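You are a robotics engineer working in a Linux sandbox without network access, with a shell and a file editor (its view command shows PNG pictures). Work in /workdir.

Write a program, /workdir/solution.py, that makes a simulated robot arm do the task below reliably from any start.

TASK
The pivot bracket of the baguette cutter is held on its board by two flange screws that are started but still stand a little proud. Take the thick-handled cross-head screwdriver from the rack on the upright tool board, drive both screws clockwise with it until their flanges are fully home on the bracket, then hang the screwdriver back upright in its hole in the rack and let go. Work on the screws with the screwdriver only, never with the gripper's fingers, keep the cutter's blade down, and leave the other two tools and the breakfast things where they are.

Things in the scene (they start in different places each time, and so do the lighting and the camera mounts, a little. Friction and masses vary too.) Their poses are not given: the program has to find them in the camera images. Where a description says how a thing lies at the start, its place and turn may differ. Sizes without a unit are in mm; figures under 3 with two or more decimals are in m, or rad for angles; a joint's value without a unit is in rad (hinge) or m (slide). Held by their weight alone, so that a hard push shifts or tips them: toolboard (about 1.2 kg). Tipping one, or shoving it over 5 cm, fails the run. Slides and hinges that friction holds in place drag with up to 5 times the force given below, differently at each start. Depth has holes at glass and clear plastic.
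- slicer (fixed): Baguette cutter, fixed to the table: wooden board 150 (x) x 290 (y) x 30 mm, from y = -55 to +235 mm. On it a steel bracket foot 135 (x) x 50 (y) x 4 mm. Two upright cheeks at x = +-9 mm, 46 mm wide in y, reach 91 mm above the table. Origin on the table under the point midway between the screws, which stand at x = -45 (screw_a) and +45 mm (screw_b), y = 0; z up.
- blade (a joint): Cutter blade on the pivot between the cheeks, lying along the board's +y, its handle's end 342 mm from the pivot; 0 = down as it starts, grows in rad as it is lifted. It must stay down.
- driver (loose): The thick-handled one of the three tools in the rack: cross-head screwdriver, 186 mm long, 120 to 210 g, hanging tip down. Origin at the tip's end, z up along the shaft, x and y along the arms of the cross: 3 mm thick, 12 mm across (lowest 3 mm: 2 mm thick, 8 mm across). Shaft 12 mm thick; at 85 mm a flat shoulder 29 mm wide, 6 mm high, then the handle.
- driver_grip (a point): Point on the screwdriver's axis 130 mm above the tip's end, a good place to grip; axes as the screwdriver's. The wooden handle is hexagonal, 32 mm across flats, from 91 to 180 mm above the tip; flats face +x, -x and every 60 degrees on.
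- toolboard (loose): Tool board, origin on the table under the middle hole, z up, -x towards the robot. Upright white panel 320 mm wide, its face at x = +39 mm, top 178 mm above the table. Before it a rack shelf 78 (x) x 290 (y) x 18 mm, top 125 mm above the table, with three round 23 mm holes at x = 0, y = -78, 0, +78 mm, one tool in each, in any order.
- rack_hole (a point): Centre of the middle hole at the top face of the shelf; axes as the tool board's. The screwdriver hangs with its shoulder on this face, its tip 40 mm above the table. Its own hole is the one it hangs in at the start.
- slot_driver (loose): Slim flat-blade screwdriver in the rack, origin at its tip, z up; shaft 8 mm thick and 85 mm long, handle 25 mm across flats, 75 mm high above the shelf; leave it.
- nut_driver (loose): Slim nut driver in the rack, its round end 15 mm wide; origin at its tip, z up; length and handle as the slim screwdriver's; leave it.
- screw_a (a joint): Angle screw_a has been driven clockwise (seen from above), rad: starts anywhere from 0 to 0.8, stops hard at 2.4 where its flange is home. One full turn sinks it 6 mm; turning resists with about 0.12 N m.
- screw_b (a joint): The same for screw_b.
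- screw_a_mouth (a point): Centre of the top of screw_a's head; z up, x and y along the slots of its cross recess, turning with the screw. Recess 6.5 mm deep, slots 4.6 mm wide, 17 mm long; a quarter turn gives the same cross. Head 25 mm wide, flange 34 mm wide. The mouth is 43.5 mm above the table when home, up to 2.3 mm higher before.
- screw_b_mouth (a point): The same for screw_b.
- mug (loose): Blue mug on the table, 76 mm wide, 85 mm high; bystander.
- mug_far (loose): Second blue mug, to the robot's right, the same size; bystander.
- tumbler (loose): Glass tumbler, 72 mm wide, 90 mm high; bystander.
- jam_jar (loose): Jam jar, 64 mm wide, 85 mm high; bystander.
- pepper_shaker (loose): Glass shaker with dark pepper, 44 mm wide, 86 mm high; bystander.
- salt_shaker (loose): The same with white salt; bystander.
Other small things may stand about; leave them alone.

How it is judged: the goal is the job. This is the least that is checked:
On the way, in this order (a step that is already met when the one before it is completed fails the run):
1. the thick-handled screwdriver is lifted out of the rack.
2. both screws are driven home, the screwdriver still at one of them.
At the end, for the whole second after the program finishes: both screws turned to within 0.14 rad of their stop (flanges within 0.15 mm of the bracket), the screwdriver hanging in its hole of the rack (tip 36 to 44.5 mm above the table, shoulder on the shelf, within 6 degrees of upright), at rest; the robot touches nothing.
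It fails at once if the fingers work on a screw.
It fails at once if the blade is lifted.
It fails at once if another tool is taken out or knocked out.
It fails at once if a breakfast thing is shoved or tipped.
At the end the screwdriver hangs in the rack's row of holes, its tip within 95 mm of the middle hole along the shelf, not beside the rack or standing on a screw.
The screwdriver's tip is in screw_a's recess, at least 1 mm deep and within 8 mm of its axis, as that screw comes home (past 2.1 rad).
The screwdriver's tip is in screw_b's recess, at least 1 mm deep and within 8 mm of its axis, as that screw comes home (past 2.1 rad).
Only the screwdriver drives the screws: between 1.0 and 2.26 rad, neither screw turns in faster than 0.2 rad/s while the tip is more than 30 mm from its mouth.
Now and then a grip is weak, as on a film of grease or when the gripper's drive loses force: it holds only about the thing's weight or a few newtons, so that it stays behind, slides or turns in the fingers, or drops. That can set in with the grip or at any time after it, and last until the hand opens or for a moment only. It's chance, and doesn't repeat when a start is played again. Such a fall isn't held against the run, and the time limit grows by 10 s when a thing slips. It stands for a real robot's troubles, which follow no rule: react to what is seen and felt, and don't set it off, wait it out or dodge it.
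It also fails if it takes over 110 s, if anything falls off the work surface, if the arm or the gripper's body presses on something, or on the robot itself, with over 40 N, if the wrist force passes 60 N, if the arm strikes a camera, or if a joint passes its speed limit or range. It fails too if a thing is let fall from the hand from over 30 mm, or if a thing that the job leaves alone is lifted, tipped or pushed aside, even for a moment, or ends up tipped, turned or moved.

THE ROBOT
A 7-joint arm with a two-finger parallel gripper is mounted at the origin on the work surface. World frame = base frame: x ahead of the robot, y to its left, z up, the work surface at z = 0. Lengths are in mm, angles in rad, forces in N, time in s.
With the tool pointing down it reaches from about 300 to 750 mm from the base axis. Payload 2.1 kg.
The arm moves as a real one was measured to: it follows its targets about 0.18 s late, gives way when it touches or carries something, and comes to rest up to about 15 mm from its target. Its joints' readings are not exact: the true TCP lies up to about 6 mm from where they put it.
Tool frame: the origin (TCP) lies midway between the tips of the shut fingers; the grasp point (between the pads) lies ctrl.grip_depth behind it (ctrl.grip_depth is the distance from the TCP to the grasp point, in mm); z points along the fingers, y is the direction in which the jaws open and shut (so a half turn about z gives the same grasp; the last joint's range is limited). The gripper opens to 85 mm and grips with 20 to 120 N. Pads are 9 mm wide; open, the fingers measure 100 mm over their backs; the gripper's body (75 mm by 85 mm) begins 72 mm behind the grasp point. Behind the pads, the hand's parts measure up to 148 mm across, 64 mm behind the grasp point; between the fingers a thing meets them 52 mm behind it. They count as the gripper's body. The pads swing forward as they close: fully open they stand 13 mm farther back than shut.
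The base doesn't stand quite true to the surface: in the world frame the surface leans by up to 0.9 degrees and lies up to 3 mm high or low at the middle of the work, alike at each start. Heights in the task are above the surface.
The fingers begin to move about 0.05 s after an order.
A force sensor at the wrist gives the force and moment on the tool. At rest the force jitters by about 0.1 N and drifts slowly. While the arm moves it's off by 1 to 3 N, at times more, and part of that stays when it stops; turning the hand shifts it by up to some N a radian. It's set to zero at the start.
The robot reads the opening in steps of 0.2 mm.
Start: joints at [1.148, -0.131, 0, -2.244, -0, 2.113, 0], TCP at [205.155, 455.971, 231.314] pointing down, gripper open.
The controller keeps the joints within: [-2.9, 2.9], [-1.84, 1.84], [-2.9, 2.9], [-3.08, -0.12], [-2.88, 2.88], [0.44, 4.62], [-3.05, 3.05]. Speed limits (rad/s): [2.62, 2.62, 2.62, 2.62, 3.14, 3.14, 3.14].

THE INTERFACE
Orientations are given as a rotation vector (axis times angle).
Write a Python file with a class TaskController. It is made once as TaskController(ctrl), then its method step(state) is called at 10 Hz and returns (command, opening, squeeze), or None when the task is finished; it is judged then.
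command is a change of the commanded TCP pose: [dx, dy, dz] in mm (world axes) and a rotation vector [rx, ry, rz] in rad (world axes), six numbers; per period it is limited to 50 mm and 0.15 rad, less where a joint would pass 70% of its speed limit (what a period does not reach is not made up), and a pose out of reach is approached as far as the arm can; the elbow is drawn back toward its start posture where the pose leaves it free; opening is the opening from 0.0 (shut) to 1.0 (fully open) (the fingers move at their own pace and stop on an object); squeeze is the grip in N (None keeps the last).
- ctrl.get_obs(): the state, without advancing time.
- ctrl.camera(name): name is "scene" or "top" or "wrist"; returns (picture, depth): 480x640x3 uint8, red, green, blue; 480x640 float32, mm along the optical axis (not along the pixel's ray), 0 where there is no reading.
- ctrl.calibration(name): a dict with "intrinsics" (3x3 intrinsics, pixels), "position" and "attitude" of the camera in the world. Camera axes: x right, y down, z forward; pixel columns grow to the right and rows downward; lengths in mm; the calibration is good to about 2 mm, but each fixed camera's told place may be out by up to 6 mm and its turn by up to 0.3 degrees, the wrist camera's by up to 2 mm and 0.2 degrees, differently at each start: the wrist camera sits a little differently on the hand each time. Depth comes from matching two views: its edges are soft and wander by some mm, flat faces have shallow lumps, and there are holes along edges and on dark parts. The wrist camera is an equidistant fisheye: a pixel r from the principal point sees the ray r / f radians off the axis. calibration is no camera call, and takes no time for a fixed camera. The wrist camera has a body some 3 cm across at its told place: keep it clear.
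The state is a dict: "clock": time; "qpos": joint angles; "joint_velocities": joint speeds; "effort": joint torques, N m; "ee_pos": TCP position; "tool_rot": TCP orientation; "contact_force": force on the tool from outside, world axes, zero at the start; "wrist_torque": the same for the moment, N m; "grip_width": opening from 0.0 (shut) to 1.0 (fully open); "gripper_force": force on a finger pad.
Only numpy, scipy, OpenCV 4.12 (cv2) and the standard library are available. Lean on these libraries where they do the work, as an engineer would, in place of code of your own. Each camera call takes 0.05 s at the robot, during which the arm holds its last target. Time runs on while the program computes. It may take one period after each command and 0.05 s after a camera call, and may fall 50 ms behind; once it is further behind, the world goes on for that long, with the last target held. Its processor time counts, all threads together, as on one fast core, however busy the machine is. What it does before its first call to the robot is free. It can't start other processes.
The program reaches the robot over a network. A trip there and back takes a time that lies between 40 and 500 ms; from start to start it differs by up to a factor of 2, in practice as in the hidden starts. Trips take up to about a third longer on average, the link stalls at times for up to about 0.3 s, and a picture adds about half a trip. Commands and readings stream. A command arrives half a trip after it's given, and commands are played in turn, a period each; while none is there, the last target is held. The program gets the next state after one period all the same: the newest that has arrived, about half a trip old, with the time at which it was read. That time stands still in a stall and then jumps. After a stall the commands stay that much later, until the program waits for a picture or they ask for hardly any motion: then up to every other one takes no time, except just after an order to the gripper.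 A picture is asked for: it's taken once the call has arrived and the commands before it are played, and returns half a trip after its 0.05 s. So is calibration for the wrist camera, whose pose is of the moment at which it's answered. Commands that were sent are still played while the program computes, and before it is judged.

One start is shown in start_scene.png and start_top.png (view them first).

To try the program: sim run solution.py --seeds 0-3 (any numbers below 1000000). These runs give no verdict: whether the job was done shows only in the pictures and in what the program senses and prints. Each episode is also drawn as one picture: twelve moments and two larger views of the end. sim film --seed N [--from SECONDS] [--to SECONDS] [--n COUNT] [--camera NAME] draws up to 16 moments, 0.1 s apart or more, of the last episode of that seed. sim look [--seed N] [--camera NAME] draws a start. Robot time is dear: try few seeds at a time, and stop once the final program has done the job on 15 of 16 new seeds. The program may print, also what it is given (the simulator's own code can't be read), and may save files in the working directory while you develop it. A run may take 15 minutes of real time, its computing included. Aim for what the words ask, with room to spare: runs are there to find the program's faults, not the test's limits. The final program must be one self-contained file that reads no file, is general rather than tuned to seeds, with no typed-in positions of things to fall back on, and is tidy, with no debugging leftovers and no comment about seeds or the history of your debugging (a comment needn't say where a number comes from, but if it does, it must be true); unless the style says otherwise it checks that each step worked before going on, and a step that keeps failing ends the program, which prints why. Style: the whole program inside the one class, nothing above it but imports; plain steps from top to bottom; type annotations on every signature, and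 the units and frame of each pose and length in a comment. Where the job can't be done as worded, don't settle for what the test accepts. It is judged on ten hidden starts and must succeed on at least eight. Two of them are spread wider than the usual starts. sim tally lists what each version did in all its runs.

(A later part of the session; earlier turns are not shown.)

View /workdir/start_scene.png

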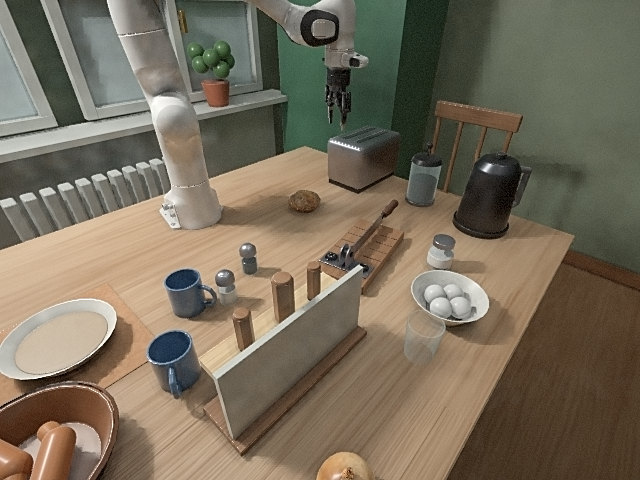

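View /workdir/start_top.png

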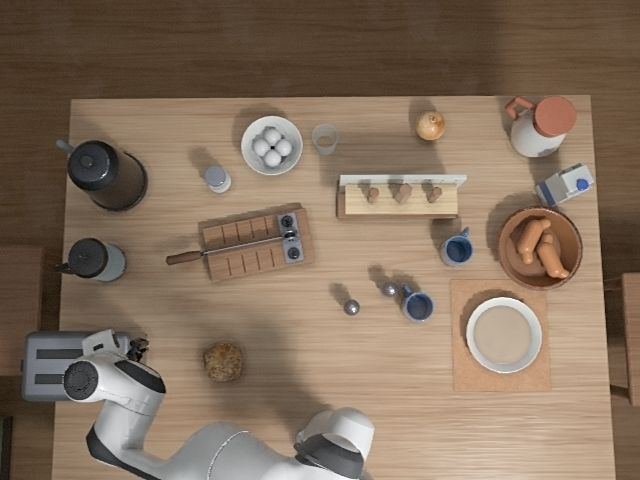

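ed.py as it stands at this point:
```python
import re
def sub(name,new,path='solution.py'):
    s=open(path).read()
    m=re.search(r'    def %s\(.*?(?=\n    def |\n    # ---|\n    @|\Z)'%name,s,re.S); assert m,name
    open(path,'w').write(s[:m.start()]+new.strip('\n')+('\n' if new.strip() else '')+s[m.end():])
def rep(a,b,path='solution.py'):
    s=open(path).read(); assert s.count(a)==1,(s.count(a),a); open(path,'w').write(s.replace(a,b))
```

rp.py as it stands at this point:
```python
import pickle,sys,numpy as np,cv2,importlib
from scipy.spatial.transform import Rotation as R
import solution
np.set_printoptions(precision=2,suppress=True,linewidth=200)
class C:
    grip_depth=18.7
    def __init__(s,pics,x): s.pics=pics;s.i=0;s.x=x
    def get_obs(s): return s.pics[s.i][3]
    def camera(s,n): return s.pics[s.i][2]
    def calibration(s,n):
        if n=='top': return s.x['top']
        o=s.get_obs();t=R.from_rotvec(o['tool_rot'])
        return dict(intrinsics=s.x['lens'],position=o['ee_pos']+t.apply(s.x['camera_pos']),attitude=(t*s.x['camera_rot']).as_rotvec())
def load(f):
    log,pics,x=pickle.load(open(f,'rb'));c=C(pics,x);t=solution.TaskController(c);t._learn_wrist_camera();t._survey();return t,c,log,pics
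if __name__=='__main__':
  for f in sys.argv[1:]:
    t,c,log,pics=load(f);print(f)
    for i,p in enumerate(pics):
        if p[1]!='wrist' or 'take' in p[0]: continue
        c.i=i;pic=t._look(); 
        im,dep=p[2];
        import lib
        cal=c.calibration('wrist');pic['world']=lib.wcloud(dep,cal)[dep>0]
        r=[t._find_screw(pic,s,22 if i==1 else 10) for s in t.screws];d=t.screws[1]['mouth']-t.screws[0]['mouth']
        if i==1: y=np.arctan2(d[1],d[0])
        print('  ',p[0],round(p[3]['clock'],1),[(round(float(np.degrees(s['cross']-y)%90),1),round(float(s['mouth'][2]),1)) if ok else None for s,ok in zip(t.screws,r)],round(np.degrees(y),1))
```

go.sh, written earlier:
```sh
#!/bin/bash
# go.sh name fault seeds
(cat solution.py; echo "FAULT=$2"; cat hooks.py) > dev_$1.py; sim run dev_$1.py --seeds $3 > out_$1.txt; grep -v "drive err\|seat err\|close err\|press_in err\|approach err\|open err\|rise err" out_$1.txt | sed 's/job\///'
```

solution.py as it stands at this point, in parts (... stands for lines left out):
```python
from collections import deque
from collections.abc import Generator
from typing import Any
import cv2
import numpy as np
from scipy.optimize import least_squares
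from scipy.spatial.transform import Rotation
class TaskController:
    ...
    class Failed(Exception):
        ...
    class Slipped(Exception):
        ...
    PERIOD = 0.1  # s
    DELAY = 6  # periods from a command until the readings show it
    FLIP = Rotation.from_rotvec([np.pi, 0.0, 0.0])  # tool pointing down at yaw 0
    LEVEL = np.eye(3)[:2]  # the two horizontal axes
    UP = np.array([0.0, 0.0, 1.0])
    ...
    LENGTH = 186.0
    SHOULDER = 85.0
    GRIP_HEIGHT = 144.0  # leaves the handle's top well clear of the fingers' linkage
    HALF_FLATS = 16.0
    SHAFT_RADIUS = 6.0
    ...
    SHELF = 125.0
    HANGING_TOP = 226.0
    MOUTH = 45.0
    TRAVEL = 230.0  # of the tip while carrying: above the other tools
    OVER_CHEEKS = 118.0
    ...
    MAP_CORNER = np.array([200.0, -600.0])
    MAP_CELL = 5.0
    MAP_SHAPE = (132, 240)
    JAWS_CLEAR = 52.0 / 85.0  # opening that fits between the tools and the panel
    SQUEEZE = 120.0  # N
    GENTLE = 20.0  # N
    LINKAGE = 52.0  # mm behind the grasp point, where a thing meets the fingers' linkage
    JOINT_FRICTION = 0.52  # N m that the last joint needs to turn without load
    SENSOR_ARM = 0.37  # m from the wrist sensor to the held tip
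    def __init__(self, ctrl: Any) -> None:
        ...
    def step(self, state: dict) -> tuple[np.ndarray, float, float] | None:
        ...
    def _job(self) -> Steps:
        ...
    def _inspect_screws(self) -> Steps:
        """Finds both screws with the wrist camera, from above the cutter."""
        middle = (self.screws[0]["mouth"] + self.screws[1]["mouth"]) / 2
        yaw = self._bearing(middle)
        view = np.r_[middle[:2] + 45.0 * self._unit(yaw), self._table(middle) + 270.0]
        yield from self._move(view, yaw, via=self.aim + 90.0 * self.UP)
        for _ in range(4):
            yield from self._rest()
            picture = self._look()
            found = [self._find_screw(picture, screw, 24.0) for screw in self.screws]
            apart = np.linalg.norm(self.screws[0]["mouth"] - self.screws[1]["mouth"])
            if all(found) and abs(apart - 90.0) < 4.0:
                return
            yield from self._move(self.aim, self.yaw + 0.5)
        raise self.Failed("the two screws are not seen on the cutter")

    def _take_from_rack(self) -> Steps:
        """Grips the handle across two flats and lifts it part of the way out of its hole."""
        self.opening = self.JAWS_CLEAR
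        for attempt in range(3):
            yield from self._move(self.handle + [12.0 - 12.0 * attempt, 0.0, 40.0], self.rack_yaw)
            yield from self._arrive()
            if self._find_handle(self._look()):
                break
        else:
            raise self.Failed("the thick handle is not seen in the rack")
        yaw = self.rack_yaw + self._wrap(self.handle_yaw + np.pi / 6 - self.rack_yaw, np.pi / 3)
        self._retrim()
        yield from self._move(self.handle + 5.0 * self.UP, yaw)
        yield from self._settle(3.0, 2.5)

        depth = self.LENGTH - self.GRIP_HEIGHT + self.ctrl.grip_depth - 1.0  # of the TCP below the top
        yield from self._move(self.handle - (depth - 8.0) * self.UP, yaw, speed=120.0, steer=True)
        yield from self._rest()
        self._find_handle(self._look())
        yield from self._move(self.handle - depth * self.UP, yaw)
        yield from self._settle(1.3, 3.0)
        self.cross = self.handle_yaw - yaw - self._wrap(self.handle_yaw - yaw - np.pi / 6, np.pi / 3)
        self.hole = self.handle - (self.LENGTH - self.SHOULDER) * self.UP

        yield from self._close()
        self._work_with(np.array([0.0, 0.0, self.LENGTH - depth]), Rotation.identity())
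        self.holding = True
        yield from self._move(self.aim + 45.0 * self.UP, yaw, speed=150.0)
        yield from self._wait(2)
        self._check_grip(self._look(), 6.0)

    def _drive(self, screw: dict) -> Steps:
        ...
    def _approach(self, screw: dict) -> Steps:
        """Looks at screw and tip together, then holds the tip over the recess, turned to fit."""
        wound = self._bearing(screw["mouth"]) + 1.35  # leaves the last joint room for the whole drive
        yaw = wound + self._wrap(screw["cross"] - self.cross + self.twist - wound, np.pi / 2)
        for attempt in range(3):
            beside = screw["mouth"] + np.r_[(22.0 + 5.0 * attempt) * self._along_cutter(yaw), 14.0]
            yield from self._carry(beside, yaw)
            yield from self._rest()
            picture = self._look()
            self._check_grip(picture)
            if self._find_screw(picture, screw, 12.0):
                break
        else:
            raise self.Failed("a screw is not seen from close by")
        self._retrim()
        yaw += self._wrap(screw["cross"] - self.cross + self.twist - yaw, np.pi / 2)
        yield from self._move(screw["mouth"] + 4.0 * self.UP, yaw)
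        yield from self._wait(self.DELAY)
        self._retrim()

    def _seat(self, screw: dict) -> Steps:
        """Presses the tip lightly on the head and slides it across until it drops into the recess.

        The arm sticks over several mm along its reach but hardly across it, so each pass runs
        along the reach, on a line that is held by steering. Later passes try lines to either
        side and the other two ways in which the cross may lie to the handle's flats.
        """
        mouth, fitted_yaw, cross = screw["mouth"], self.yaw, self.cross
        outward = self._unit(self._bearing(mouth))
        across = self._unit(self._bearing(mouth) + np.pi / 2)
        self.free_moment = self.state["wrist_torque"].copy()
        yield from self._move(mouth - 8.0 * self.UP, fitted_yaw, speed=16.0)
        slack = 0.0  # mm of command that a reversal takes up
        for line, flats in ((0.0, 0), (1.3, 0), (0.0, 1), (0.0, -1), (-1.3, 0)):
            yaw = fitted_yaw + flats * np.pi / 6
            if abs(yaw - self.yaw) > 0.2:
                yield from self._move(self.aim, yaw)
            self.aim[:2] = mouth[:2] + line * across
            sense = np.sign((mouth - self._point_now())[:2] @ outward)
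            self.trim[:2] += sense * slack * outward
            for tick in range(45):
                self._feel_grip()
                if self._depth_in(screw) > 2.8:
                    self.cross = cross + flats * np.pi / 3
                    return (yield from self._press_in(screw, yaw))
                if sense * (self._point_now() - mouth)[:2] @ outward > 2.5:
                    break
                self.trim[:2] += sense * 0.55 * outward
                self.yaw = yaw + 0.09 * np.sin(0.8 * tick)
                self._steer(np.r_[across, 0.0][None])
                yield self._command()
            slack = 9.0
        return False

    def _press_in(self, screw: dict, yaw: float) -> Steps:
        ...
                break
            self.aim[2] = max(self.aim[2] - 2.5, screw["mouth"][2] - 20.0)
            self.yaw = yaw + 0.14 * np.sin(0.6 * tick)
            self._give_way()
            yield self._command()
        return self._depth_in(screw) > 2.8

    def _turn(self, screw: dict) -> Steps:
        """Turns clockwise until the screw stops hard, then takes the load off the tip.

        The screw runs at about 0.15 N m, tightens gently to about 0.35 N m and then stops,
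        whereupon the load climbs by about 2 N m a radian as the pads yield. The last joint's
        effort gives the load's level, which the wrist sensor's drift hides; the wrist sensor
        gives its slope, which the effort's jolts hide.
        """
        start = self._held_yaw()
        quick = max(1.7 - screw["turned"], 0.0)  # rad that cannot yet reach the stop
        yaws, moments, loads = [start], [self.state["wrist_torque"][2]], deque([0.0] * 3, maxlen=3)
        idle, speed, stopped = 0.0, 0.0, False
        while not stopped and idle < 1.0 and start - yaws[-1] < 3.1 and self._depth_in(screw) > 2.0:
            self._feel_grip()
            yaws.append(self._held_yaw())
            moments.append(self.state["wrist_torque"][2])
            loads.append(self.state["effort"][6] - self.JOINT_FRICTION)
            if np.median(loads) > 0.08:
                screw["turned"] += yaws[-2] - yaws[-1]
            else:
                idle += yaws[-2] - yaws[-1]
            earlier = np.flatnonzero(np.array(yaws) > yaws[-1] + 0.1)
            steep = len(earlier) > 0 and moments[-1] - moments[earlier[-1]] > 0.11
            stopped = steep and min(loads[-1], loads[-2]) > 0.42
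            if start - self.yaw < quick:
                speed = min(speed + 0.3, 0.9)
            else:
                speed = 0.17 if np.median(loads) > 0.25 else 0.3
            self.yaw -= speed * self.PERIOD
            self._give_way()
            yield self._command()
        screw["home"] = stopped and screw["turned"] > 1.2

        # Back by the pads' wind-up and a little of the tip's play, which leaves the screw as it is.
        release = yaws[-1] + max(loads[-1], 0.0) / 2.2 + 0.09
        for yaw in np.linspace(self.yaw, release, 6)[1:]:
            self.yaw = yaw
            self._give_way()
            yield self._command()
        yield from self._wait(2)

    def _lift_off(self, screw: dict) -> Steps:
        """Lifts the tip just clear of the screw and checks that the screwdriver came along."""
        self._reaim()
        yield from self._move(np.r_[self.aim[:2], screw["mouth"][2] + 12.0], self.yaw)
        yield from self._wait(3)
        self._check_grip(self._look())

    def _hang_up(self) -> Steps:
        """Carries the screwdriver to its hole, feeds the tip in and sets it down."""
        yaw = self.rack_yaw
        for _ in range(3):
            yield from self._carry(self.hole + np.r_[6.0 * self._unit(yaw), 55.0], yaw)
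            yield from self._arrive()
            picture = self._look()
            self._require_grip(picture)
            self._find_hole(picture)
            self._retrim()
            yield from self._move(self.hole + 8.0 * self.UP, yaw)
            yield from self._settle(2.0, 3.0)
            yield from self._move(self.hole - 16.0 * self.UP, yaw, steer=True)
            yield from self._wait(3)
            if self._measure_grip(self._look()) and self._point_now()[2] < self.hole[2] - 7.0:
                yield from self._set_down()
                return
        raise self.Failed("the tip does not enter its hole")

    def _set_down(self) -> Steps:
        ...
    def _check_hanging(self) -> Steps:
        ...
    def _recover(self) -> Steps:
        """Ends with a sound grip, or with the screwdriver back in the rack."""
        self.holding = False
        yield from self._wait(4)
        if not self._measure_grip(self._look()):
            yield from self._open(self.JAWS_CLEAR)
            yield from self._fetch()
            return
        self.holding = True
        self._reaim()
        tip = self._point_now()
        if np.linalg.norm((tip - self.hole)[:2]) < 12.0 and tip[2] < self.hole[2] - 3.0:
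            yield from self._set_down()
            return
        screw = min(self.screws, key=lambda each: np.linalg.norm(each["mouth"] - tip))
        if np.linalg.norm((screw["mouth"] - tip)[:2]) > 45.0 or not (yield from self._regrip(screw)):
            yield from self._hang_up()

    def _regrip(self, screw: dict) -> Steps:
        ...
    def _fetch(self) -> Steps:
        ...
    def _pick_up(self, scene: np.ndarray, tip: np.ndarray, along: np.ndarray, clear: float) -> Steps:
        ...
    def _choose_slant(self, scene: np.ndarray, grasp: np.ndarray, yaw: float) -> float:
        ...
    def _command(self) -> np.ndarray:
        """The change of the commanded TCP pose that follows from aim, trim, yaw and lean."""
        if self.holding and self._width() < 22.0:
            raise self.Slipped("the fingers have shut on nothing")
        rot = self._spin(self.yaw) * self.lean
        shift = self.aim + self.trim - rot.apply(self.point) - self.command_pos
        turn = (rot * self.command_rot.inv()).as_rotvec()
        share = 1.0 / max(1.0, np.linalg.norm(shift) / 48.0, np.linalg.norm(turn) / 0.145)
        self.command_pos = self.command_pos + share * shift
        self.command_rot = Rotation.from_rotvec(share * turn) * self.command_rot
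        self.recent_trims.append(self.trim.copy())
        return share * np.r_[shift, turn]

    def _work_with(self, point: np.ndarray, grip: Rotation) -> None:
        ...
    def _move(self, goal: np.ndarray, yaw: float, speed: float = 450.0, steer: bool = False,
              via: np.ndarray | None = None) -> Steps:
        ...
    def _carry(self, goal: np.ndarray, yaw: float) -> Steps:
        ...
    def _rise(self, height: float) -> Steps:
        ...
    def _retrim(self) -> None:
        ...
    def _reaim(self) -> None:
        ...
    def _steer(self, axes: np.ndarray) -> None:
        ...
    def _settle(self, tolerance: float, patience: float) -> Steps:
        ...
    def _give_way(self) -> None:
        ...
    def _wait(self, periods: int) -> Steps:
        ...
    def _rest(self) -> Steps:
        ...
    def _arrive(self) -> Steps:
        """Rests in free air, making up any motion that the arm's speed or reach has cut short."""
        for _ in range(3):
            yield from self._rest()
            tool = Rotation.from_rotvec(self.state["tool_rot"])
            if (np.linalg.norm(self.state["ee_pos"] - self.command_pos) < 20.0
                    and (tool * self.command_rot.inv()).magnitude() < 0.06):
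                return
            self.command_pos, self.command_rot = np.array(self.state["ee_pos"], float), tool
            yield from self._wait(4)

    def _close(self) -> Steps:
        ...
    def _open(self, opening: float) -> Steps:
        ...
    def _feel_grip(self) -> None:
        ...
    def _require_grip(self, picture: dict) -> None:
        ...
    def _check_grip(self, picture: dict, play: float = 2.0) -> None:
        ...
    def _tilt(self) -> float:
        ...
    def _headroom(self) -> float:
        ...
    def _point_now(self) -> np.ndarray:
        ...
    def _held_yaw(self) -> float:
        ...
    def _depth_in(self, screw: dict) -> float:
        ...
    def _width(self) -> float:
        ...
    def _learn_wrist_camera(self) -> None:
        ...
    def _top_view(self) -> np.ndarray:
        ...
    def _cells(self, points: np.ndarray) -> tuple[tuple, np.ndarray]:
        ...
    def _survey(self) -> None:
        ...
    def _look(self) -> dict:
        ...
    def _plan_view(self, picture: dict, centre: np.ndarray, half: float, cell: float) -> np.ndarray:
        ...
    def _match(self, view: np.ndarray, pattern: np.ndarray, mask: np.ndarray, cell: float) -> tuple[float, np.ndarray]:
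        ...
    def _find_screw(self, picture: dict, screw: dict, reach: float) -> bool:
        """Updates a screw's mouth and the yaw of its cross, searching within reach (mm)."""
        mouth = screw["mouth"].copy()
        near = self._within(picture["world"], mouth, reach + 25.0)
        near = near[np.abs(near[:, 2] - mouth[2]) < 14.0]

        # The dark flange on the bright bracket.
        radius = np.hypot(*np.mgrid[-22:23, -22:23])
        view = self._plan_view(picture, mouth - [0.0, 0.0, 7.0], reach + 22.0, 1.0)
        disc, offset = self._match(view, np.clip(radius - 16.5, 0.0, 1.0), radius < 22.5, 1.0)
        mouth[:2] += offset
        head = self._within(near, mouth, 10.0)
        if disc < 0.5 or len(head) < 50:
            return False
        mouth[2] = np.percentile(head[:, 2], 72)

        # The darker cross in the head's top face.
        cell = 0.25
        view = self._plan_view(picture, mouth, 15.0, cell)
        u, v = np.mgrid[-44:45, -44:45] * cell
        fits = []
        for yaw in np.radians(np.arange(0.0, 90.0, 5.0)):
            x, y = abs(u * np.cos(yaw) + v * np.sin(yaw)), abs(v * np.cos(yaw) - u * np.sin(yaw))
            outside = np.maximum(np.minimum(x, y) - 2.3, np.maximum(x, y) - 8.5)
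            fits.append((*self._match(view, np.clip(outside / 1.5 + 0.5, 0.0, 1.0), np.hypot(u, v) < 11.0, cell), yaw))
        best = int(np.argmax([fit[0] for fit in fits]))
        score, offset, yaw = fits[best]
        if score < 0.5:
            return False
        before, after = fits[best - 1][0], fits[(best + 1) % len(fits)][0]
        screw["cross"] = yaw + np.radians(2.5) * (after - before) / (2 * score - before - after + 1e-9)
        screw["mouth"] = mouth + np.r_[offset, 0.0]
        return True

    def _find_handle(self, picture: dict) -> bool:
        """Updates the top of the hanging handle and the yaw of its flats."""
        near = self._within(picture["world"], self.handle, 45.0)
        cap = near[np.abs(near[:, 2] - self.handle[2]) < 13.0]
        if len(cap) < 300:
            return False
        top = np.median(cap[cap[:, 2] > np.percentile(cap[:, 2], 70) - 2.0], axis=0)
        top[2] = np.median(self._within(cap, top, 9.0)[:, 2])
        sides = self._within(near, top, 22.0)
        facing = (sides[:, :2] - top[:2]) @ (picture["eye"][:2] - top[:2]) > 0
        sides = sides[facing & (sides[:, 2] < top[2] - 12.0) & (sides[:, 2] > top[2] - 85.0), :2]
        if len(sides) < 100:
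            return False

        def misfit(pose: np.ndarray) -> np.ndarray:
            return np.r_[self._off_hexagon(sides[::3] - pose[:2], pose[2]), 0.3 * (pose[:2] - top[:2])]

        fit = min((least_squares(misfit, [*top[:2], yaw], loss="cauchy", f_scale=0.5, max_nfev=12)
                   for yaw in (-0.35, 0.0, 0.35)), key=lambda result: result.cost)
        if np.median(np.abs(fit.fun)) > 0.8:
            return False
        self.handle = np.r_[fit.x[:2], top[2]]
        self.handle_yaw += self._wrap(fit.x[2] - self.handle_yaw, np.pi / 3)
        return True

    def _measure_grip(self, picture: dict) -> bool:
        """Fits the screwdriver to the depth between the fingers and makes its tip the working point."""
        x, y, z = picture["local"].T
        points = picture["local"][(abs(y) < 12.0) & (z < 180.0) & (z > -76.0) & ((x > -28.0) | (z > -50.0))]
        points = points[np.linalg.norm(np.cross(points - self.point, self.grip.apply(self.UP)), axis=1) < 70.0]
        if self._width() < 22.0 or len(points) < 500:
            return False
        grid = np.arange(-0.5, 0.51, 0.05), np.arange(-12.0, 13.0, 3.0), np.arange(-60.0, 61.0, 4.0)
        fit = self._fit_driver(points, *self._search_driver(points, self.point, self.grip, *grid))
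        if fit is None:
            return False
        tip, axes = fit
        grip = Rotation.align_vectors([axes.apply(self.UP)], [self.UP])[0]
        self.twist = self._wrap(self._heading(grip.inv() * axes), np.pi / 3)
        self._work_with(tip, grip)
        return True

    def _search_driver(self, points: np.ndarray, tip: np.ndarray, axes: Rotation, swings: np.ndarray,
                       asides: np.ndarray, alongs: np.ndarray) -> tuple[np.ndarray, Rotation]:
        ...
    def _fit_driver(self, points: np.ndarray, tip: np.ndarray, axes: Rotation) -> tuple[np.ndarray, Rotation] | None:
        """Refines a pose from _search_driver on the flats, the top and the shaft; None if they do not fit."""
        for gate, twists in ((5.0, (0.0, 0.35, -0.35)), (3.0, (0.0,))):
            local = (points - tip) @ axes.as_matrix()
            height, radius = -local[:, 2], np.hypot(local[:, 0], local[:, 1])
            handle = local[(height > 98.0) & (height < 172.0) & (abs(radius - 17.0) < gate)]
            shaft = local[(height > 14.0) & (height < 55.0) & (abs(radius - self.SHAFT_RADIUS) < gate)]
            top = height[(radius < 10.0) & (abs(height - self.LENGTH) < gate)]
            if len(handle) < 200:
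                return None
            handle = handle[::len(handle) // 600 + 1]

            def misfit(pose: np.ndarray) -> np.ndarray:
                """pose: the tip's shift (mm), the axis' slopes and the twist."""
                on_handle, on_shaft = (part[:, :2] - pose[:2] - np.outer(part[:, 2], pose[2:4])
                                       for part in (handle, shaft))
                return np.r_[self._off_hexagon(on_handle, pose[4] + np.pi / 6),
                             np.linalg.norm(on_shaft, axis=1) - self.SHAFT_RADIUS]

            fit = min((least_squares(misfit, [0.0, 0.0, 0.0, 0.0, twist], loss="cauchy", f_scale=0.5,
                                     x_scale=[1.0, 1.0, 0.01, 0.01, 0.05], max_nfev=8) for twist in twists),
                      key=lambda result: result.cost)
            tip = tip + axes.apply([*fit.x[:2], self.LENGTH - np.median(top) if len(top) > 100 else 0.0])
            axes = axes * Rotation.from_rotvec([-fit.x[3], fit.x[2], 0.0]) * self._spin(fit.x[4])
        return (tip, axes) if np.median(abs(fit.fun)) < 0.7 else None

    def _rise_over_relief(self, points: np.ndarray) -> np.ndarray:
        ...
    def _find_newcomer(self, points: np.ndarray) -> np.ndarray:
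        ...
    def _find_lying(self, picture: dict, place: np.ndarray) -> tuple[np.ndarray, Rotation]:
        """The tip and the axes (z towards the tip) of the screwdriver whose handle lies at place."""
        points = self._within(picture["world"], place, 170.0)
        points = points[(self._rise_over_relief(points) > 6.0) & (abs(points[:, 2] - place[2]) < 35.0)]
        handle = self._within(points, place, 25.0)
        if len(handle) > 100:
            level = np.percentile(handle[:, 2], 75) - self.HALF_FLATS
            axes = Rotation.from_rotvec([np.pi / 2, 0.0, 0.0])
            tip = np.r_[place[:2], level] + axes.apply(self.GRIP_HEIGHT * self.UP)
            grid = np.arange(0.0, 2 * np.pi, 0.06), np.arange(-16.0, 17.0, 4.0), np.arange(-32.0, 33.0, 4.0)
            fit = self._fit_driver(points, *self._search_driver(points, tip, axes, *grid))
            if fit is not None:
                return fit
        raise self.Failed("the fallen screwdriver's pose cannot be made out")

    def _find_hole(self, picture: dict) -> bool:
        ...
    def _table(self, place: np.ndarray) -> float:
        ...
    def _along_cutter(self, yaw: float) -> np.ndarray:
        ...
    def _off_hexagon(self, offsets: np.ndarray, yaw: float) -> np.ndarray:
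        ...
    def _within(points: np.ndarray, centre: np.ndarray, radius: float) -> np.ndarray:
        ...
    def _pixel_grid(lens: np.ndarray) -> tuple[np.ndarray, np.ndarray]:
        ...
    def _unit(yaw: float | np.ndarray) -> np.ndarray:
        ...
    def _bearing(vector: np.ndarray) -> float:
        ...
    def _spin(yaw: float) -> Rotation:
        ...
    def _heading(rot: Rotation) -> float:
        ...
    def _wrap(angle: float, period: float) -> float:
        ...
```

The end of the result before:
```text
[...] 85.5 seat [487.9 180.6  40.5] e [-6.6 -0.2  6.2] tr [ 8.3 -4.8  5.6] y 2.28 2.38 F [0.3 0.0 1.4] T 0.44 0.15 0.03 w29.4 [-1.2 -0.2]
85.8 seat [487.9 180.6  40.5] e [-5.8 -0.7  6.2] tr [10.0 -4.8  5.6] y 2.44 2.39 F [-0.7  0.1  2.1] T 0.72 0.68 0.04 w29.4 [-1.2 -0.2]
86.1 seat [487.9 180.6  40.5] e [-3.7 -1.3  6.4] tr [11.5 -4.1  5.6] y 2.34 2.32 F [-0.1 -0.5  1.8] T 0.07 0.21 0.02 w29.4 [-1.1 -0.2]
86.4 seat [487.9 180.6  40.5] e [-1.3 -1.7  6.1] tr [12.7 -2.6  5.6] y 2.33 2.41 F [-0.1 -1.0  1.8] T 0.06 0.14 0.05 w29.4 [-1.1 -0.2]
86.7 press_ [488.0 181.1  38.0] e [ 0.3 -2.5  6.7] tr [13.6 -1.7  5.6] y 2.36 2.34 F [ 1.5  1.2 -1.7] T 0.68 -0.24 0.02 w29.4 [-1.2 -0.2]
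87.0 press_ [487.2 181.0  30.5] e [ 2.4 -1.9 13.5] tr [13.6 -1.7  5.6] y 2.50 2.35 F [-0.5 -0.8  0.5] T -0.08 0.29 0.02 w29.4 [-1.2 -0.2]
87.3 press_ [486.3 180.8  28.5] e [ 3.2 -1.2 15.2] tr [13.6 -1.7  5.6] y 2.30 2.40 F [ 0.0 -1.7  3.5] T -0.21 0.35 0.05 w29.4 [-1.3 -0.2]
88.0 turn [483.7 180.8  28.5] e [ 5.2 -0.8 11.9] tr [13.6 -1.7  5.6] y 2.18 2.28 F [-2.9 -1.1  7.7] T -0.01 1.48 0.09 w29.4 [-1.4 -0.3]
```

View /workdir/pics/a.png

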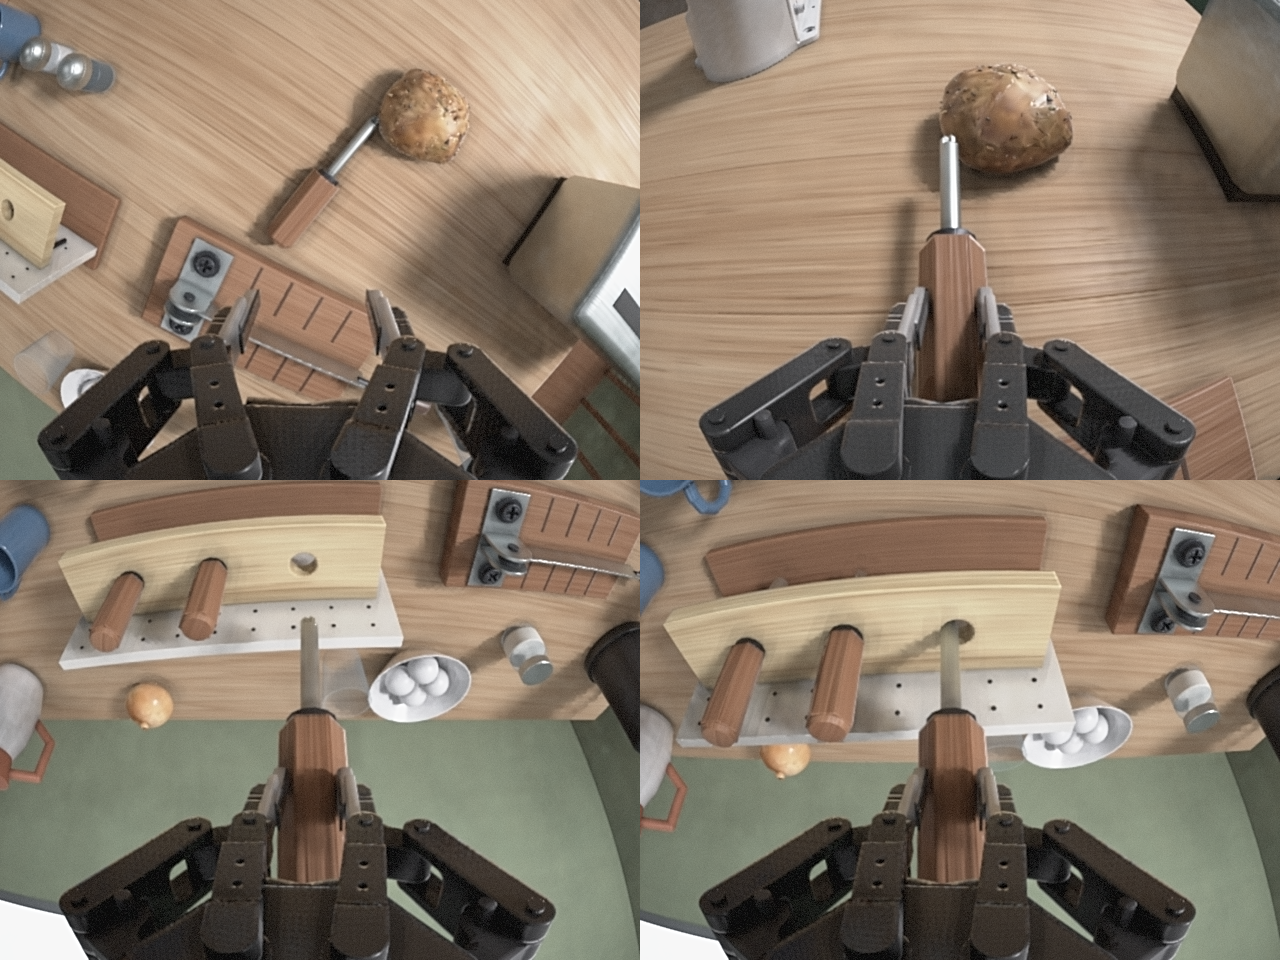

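```bash
cd /workdir; cat > e7.py <<'E'
from ed import *
rep("((0.0, 0), (1.3, 0), (0.0, 1), (0.0, -1), (-1.3, 0))","((0.0, 0), (0.0, 1), (0.0, -1), (1.3, 0), (-1.3, 0))")
rep('''Later passes try lines to either
        side and the other two ways in which the cross may lie to the handle's flats.''','''Later passes try the other two
        ways in which the cross may lie to the handle's flats, then lines to either side.''')
rep("@ outward > 2.5:","@ outward > 1.8:")
rep("slack = 9.0","slack = 12.0")
sub('_turn','''
    def _turn(self, screw: dict) -> Steps:
        """Turns clockwise until the screw stops hard, then takes the load off the tip.

        The screw runs at about 0.15 N m, tightens gently to about 0.35 N m and then stops,
        whereupon the load climbs by about 2 N m a radian as the pads yield. The last joint's
        effort gives the load's level, which the wrist sensor's drift hides; the wrist sensor
        gives its slope, which the effort's jolts hide.
        """
        start, before = self._held_yaw(), screw["turned"]
        yaws, moments, loads = [start], [self.state["wrist_torque"][2]], deque([0.0] * 3, maxlen=3)
        play, speed, stopped = 0.0, 0.0, False  # play: rad turned before the tip took hold
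        while not stopped and play < 1.5 and start - yaws[-1] - play < 3.1 and self.state["qpos"][6] < 2.85:
            self._feel_grip()
            if self._depth_in(screw) > 12.5:
                raise self.Slipped("the hand is sliding down the handle")
            yaws.append(self._held_yaw())
            moments.append(self.state["wrist_torque"][2])
            loads.append(self.state["effort"][6] - self.JOINT_FRICTION)
            if np.median(loads) > 0.08:
                screw["turned"] += yaws[-2] - yaws[-1]
            elif screw["turned"] - before < 0.4:
                play += yaws[-2] - yaws[-1]
            earlier = np.flatnonzero(np.array(yaws) > yaws[-1] + 0.1)
            steep = len(earlier) > 0 and moments[-1] - moments[earlier[-1]] > 0.11
            stopped = steep and min(loads[-1], loads[-2]) > 0.42
            if before + start - self.yaw - max(play - 0.25, 0.0) < 1.7 and self.state["qpos"][6] < 2.2:
                speed = min(speed + 0.3, 0.9)  # the stop is still out of reach
            else:
                speed = 0.17 if np.median(loads) > 0.25 else 0.3
            self.yaw -= speed * self.PERIOD
            self._give_way()
            yield self._command()
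        screw["home"] = stopped and screw["turned"] > 1.2
        if play < 1.5:  # a long play means that the cross lies otherwise than was thought
            self.cross -= np.pi / 3 * max(round((play - 0.15) / (np.pi / 6)), 0)

        # Back by the pads' wind-up and a little of the tip's play, which leaves the screw as it is.
        release = yaws[-1] + max(loads[-1], 0.0) / 2.2 + 0.09
        for yaw in np.linspace(self.yaw, release, 6)[1:]:
            self.yaw = yaw
            self._give_way()
            yield self._command()
        yield from self._wait(2)
''')
rep("self.holding and self._width() < 22.0","self.holding and self._width() < 18.0")
rep("self._check_grip(self._look(), 6.0)","self._check_grip(self._look(), 8.0)")
rep("self._find_screw(picture, screw, 24.0)","self._find_screw(picture, screw, 28.0)")
rep('''        near = near[np.abs(near[:, 2] - mouth[2]) < 14.0]
''','''        near = near[abs(near[:, 2] - mouth[2] + 6.0) < 24.0]
        if len(near) < 500:
            return False
        mouth[2] = np.median(near[:, 2]) + 13.0  # from the board and the bracket
''')
rep("cap = near[np.abs(near[:, 2] - self.handle[2]) < 13.0]","cap = near[abs(near[:, 2] - self.handle[2]) < 20.0]")
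rep('''        points = points[(self._rise_over_relief(points) > 6.0) & (abs(points[:, 2] - place[2]) < 35.0)]''','''        rise = self._rise_over_relief(points)
        points = points[(rise - np.median(rise) > 9.0) & (abs(points[:, 2] - place[2]) < 40.0)]''')
rep('''            top = height[(radius < 10.0) & (abs(height - self.LENGTH) < gate)]
            if len(handle) < 200:
                return None
''','''            top = height[(radius < 10.0) & (abs(height - self.LENGTH) < gate)]
            if len(handle) < 200:
                return None
            if len(top) > 100:
                slide = self.LENGTH - np.median(top)
            else:  # seen from the side, the handle's lower end marks the place along the axis
                slide = self.SHOULDER + 4.0 - np.percentile(height[(height > 55.0) & (abs(radius - 17.0) < 3.0)], 2)
''')
rep("self.LENGTH - np.median(top) if len(top) > 100 else 0.0]","slide]")
rep('''        if self._width() < 22.0 or len(points) < 500:
            return False
        grid = np.arange(-0.5, 0.51, 0.05), np.arange(-12.0, 13.0, 3.0), np.arange(-60.0, 61.0, 4.0)
''','''        if not self._hand_filled(picture):
            return False
        grid = np.arange(-0.8, 0.81, 0.05), np.arange(-15.0, 16.0, 3.0), np.arange(-60.0, 61.0, 4.0)
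''')
rep("axis=1) < 70.0]","axis=1) < 90.0]")
rep('''    def _measure_grip(''','''    def _hand_filled(self, picture: dict) -> bool:
        """Whether the depth shows something between the pads."""
        x, y, z = picture["local"].T
        between = (abs(x) < 28.0) & (abs(y) < 7.0) & (z > -55.0) & (z < 15.0)
        return self._width() > 18.0 and np.count_nonzero(between) > 200

    def _measure_grip(''')
rep('''        if not self._measure_grip(self._look()):
            yield from self._open(self.JAWS_CLEAR)
            yield from self._fetch()
            return
''','''        for _ in range(3):
            picture = self._look()
            if not self._hand_filled(picture):
                yield from self._open(self.JAWS_CLEAR)
                yield from self._fetch()
                return
            if self._measure_grip(picture):
                break
        else:
            raise self.Failed("how the screwdriver lies in the hand cannot be made out")
''')
rep('''        yield from self._wait(3)
        yield from self._close()''','''        yield from self._wait(self.DELAY)
        yield from self._close()''')
E
python3 e7.py; cat > t3.py <<'E'
from rp import *
import glob,time
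t,c,log,pics=load('data/r_23730_24169.pkl')
for i,p in enumerate(pics):
    c.i=i
    if 'fetch' in p[0] and p[1]=='top': sc=t._top_view();pl=t._find_newcomer(sc);print(pl);n=0
    elif 'fetch' in p[0]:
        if n==0: r=t._find_lying(t._look(),pl);print(r[0]);t.grip=R.from_rotvec([0,-.77,0]);t.point=t.grip.apply([0,0,136])-[0,0,18.7]
        else: t0=time.process_time();print(t._measure_grip(t._look()),t.point,time.process_time()-t0)
        n+=1
for f in sorted(glob.glob('data/r_*')):
    t,c,log,pics=load(f);c.i=1;p=t._look();r=[t._find_screw(p,s,28) for s in t.screws];c.i=2
    print(f,r,np.linalg.norm(t.screws[0]['mouth']-t.screws[1]['mouth']).round(1),t._find_handle(t._look()))
E
OMP_NUM_THREADS=1 OPENBLAS_NUM_THREADS=1 python3 t3.py
sed -i 's/grep -v "/grep -v "arrive err\\|take_from_rack err\\|lift_off err\\|/' go.sh
./go.sh a "('approach',1.9,40,4)" 13 > o1 & ./go.sh d "('hang_up',1.2,40,4)" 14 > o2 & ./go.sh e "('lift_off',0,32.4,999)" 15 >o3 ; wait; cat o1 o2 o3
```

```text
seed 13: ran (24.27 s, 0.31 s of it while the program computed)
  peaks (forces smoothed over 0.04 s; joint_speed as a share of its limit): {'wrist_N': 3.84, 'joint_speed': 0.3}
  printed:
    0.0 inspect_screws err [-0.02  0.02 -1.18] w 85.0 gf 0 q7 -0.00
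       screw True [589.36  79.83  50.18] [ 3.25 -4.75 -2.01] 17.9
       screw True [499.58  82.11  49.75] [ 3.25 -8.75 -2.26] 4.7
       handle True [ 565.4 -289.4  233.1] rack yaw 7.2 14.6
       handle True [ 565.97 -288.9   232.71] rack yaw 7.2 15.1
       grip True [  2.28   3.17 126.62] [-1.31  0.56  0.  ] 0.3
    >>> FAULT 14.0917 drive/approach/carry/move
    >>> over 14.525
    Recovering: the fingers have shut on nothing.
    15.1 recover err [ -7.76 -55.26   4.36] w 3.0 gf 0 q7 -0.98
    16.8 recover/fetch err [-4.63 -0.6  -4.2 ] w 51.9 gf 0 q7 -1.16
       lying [673.24 -58.41  38.72] [ 747.46 -171.22   25.47] [ 0.58 -0.81  0.02]
    Stopped: the fallen screwdriver lies where the hand has no room or reach.
    data/r_23860_27568.pkl
seed 13 drawn, picture: /workdir/pics/film_27_13.png
1 run
seed 14: ran (79.45 s, 0.85 s of it while the program computed)
  peaks (forces smoothed over 0.04 s; joint_speed as a share of its limit): {'wrist_N': 11.11, 'joint_speed': 0.51}
  printed:
    0.0 inspect_screws err [-0.02  0.02 -1.43] w 85.0 gf 0 q7 0.00
       screw True [516.61  99.58  50.8 ] [  5.5  -10.     8.97] 55.2
       screw True [427.33 106.61  48.71] [ 6.   -9.25  6.83] 85.8
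       handle True [ 597.01 -334.79  233.35] rack yaw 3.7 2.0
       handle True [ 597.68 -333.13  233.12] rack yaw 3.7 1.9
       grip True [ -2.07   3.07 128.15] [-1.1  -1.06  0.  ] 0.3
       grip True [ -2.08   3.42 128.13] [-1.22 -1.05  0.  ] 0.4
       screw True [515.61 101.08  50.24] [-1.    1.5  -0.55] 54.1
       seat True [ 0.71 -0.83 -7.32] cross -30.0
       grip True [ -2.62   3.   128.1 ] [-1.08 -1.26  0.  ] -0.5
    19.1 drive/turn/turn err [ 1.25 -0.05 11.72] w 29.4 gf 119 q7 -1.41
       turn True 2.84 2.75 tz med/max [0.17 0.54] at [ 0.81 -0.49 -8.27] [ -0.29   1.32 -10.05] wmax 29.4
       grip True [ -2.12   3.46 128.13] [-1.21 -1.1   0.  ] -0.2
       grip True [ -1.92   3.06 128.09] [-1.15 -1.03  0.  ] -0.2
       screw True [426.08 108.11  49.37] [-1.25  1.5   0.65] 85.7
       seat True [ 1.25 -1.18 -6.01] cross -30.0
       grip True [ -1.8    3.05 128.05] [-1.15 -0.98  0.  ] -0.0
    36.0 drive/turn/turn err [ 3.24 -1.1  11.77] w 29.4 gf 120 q7 -1.87
       turn True 2.54 2.41 tz med/max [0.17 0.55] at [ 1.38 -0.47 -8.23] [-0.37  0.06 -9.74] wmax 29.4
       grip True [ -2.21   3.2  128.07] [-1.14 -1.1   0.  ] -0.5
    43.5 hang_up err [ -6.84  -2.34 -12.93] w 29.4 gf 118 q7 0.37
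    >>> FAULT 44.5 hang_up/carry/move
    >>> over 44.8917
    Recovering: the fingers have shut on nothing.
    45.4 recover err [-85.71 203.99  -1.62] w 5.5 gf 0 q7 0.04
    46.8 recover/fetch err [ 1.49 -1.46 -4.9 ] w 51.9 gf 0 q7 -0.43
       lying [280.47  -6.35  26.59] [ 210.68 -132.75   23.7 ] [-0.56 -0.83  0.02]
       slant 0.8 (array([286.8 , -20.07,  23.3 ]), np.float64(0.9766930749471425))
    52.3 recover/fetch/pick_up err [-1.23  0.69  1.84] w 51.9 gf 0 q7 0.12
    55.5 recover/fetch/pick_up err [-5.98  3.14 -3.63] w 60.1 gf 0 q7 -0.32
    58.5 recover/fetch/pick_up err [-2.3  -1.4   7.21] w 26.8 gf 117 q7 -0.27
       grip True [-77.     5.87  80.69] [ -3.4  -44.29   0.  ] -28.4
    60.6 recover/fetch/hang_up err [  7.67  -5.99 -60.24] w 26.6 gf 117 q7 -0.41
       grip True [-75.47   5.93  80.93] [ -3.47 -43.59   0.  ] -28.6
       hole True [-4.7  -1.2   0.14]
    65.9 recover/fetch/hang_up err [-4.62  6.72  2.91] w 26.6 gf 117 q7 -1.37
       grip True [-76.08   6.14  81.52] [ -3.59 -43.6    0.  ] -29.2
    68.2 recover/fetch/hang_up/set_down err [-0.71  0.72  4.08] w 26.6 gf 117 q7 -1.54
    72.8 check_hanging err [  9.4   -7.08 -31.37] w 52.1 gf 0 q7 -1.53
       handle True [ 592.68 -339.55  233.75] rack yaw 3.7 3.4
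    JOB END 75.1 handle-hole [ -0.3   -5.22 101.5 ]
    75.1  err [ 5.85 -3.67 -4.8 ] w 52.1 gf 0 q7 -0.60
    TRUTH short of home, deg [True, True] [1.8, 0.3]
    Done: both screws are home and the screwdriver hangs in its hole.
    data/r_23968_27567.pkl
seed 14 drawn, picture: /workdir/pics/film_26_14.png
1 run
seed 15: ran (36.67 s, 0.42 s of it while the program computed)
  peaks (forces smoothed over 0.04 s; joint_speed as a share of its limit): {'wrist_N': 12.6, 'joint_speed': 0.28}
  printed:
    0.0 inspect_screws err [-0.03  0.02 -1.59] w 85.0 gf 0 q7 0.00
       screw True [457.96 138.61  48.  ] [ 7.5  -8.5  -2.74] 8.3
       screw True [547.09 151.39  49.18] [ 7.5  -8.25 -1.06] 62.9
       handle True [ 525.84 -172.65  231.52] rack yaw -4.4 2.8
       handle True [ 524.58 -170.15  231.62] rack yaw -4.4 3.7
       grip True [  2.02   2.99 126.46] [-0.3   1.17  0.  ] 1.1
       grip True [  2.48   2.28 126.48] [-0.03  1.32  0.  ] 0.2
       screw True [458.21 141.61  49.16] [0.25 3.   1.16] 5.9
       seat True [ 1.15  0.5  -7.67] cross 30.0
       grip True [  1.83   1.83 126.44] [0.1  1.06 0.  ] 0.9
    22.1 drive/turn/turn err [ 4.21  0.19 12.35] w 29.4 gf 120 q7 -0.86
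       turn True 2.34 2.25 tz med/max [0.18 0.56] at [ 0.47 -0.33 -7.6 ] [-4.08  0.74 -9.06] wmax 29.4
    >>> FAULT 27.8667 drive/lift_off/move
       grip True [  9.27   2.77 139.51] [-0.25  7.4   0.  ] -0.5
    Recovering: the screwdriver has moved in the fingers.
    28.9 recover err [-5.33  3.23 -3.18] w 32.4 gf 0 q7 1.27
    >>> over 29.3
    30.5 recover/fetch err [ -4.9    2.29 -50.77] w 51.9 gf 0 q7 1.27
       lying [349.94 302.71  33.8 ] [352.49 162.87  20.19] [-0.06 -1.    0.01]
    Stopped: the fallen screwdriver lies where the hand has no room or reach.
    data/r_23882_27566.pkl
seed 15 drawn, picture: /workdir/pics/film_25_15.png
1 run
Traceback (most recent call last):
  File "/workdir/t3.py", line 6, in <module>
    if 'fetch' in p[0] and p[1]=='top': sc=t._top_view();pl=t._find_newcomer(sc);print(pl);n=0
                                                            ~~~~~~~~~~~~~~~~^^^^
  File "/workdir/solution.py", line 905, in _find_newcomer
    new = points[(self._rise_over_relief(points) > 14.0) & (points[:, 2] < self._table(self.hole) + 85.0)]
                                                                                       ^^^^^^^^^
AttributeError: 'TaskController' object has no attribute 'hole'
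```

```bash
cd /workdir; wc solution.py; grep -c "def " solution.py; grep "    def " solution.py | sort | uniq -d; python3 - <<'E'
import pickle,cv2,numpy as np
o=[]
for f in ('r_23860_27568','r_23882_27566'):
    log,pics,x=pickle.load(open(f'/workdir/data/{f}.pkl','rb'))
    o.append(np.hstack([p[2][0][...,::-1] for p in pics[-2:]]))
cv2.imwrite('/workdir/pics/a.png',np.vstack(o))
E
```

View /workdir/pics/a.png

```text
  998  6150 52700 solution.py
72
```

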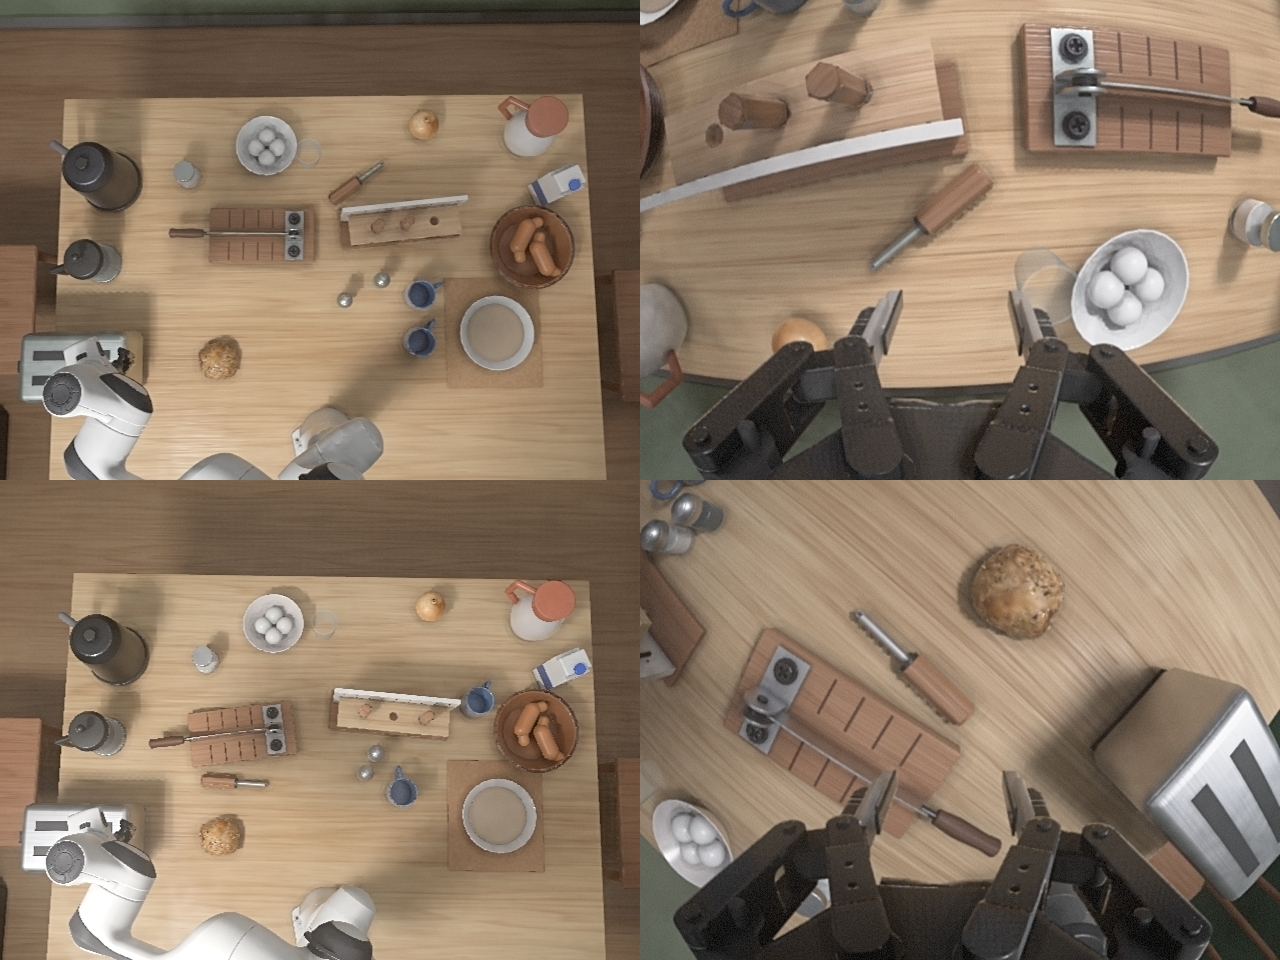

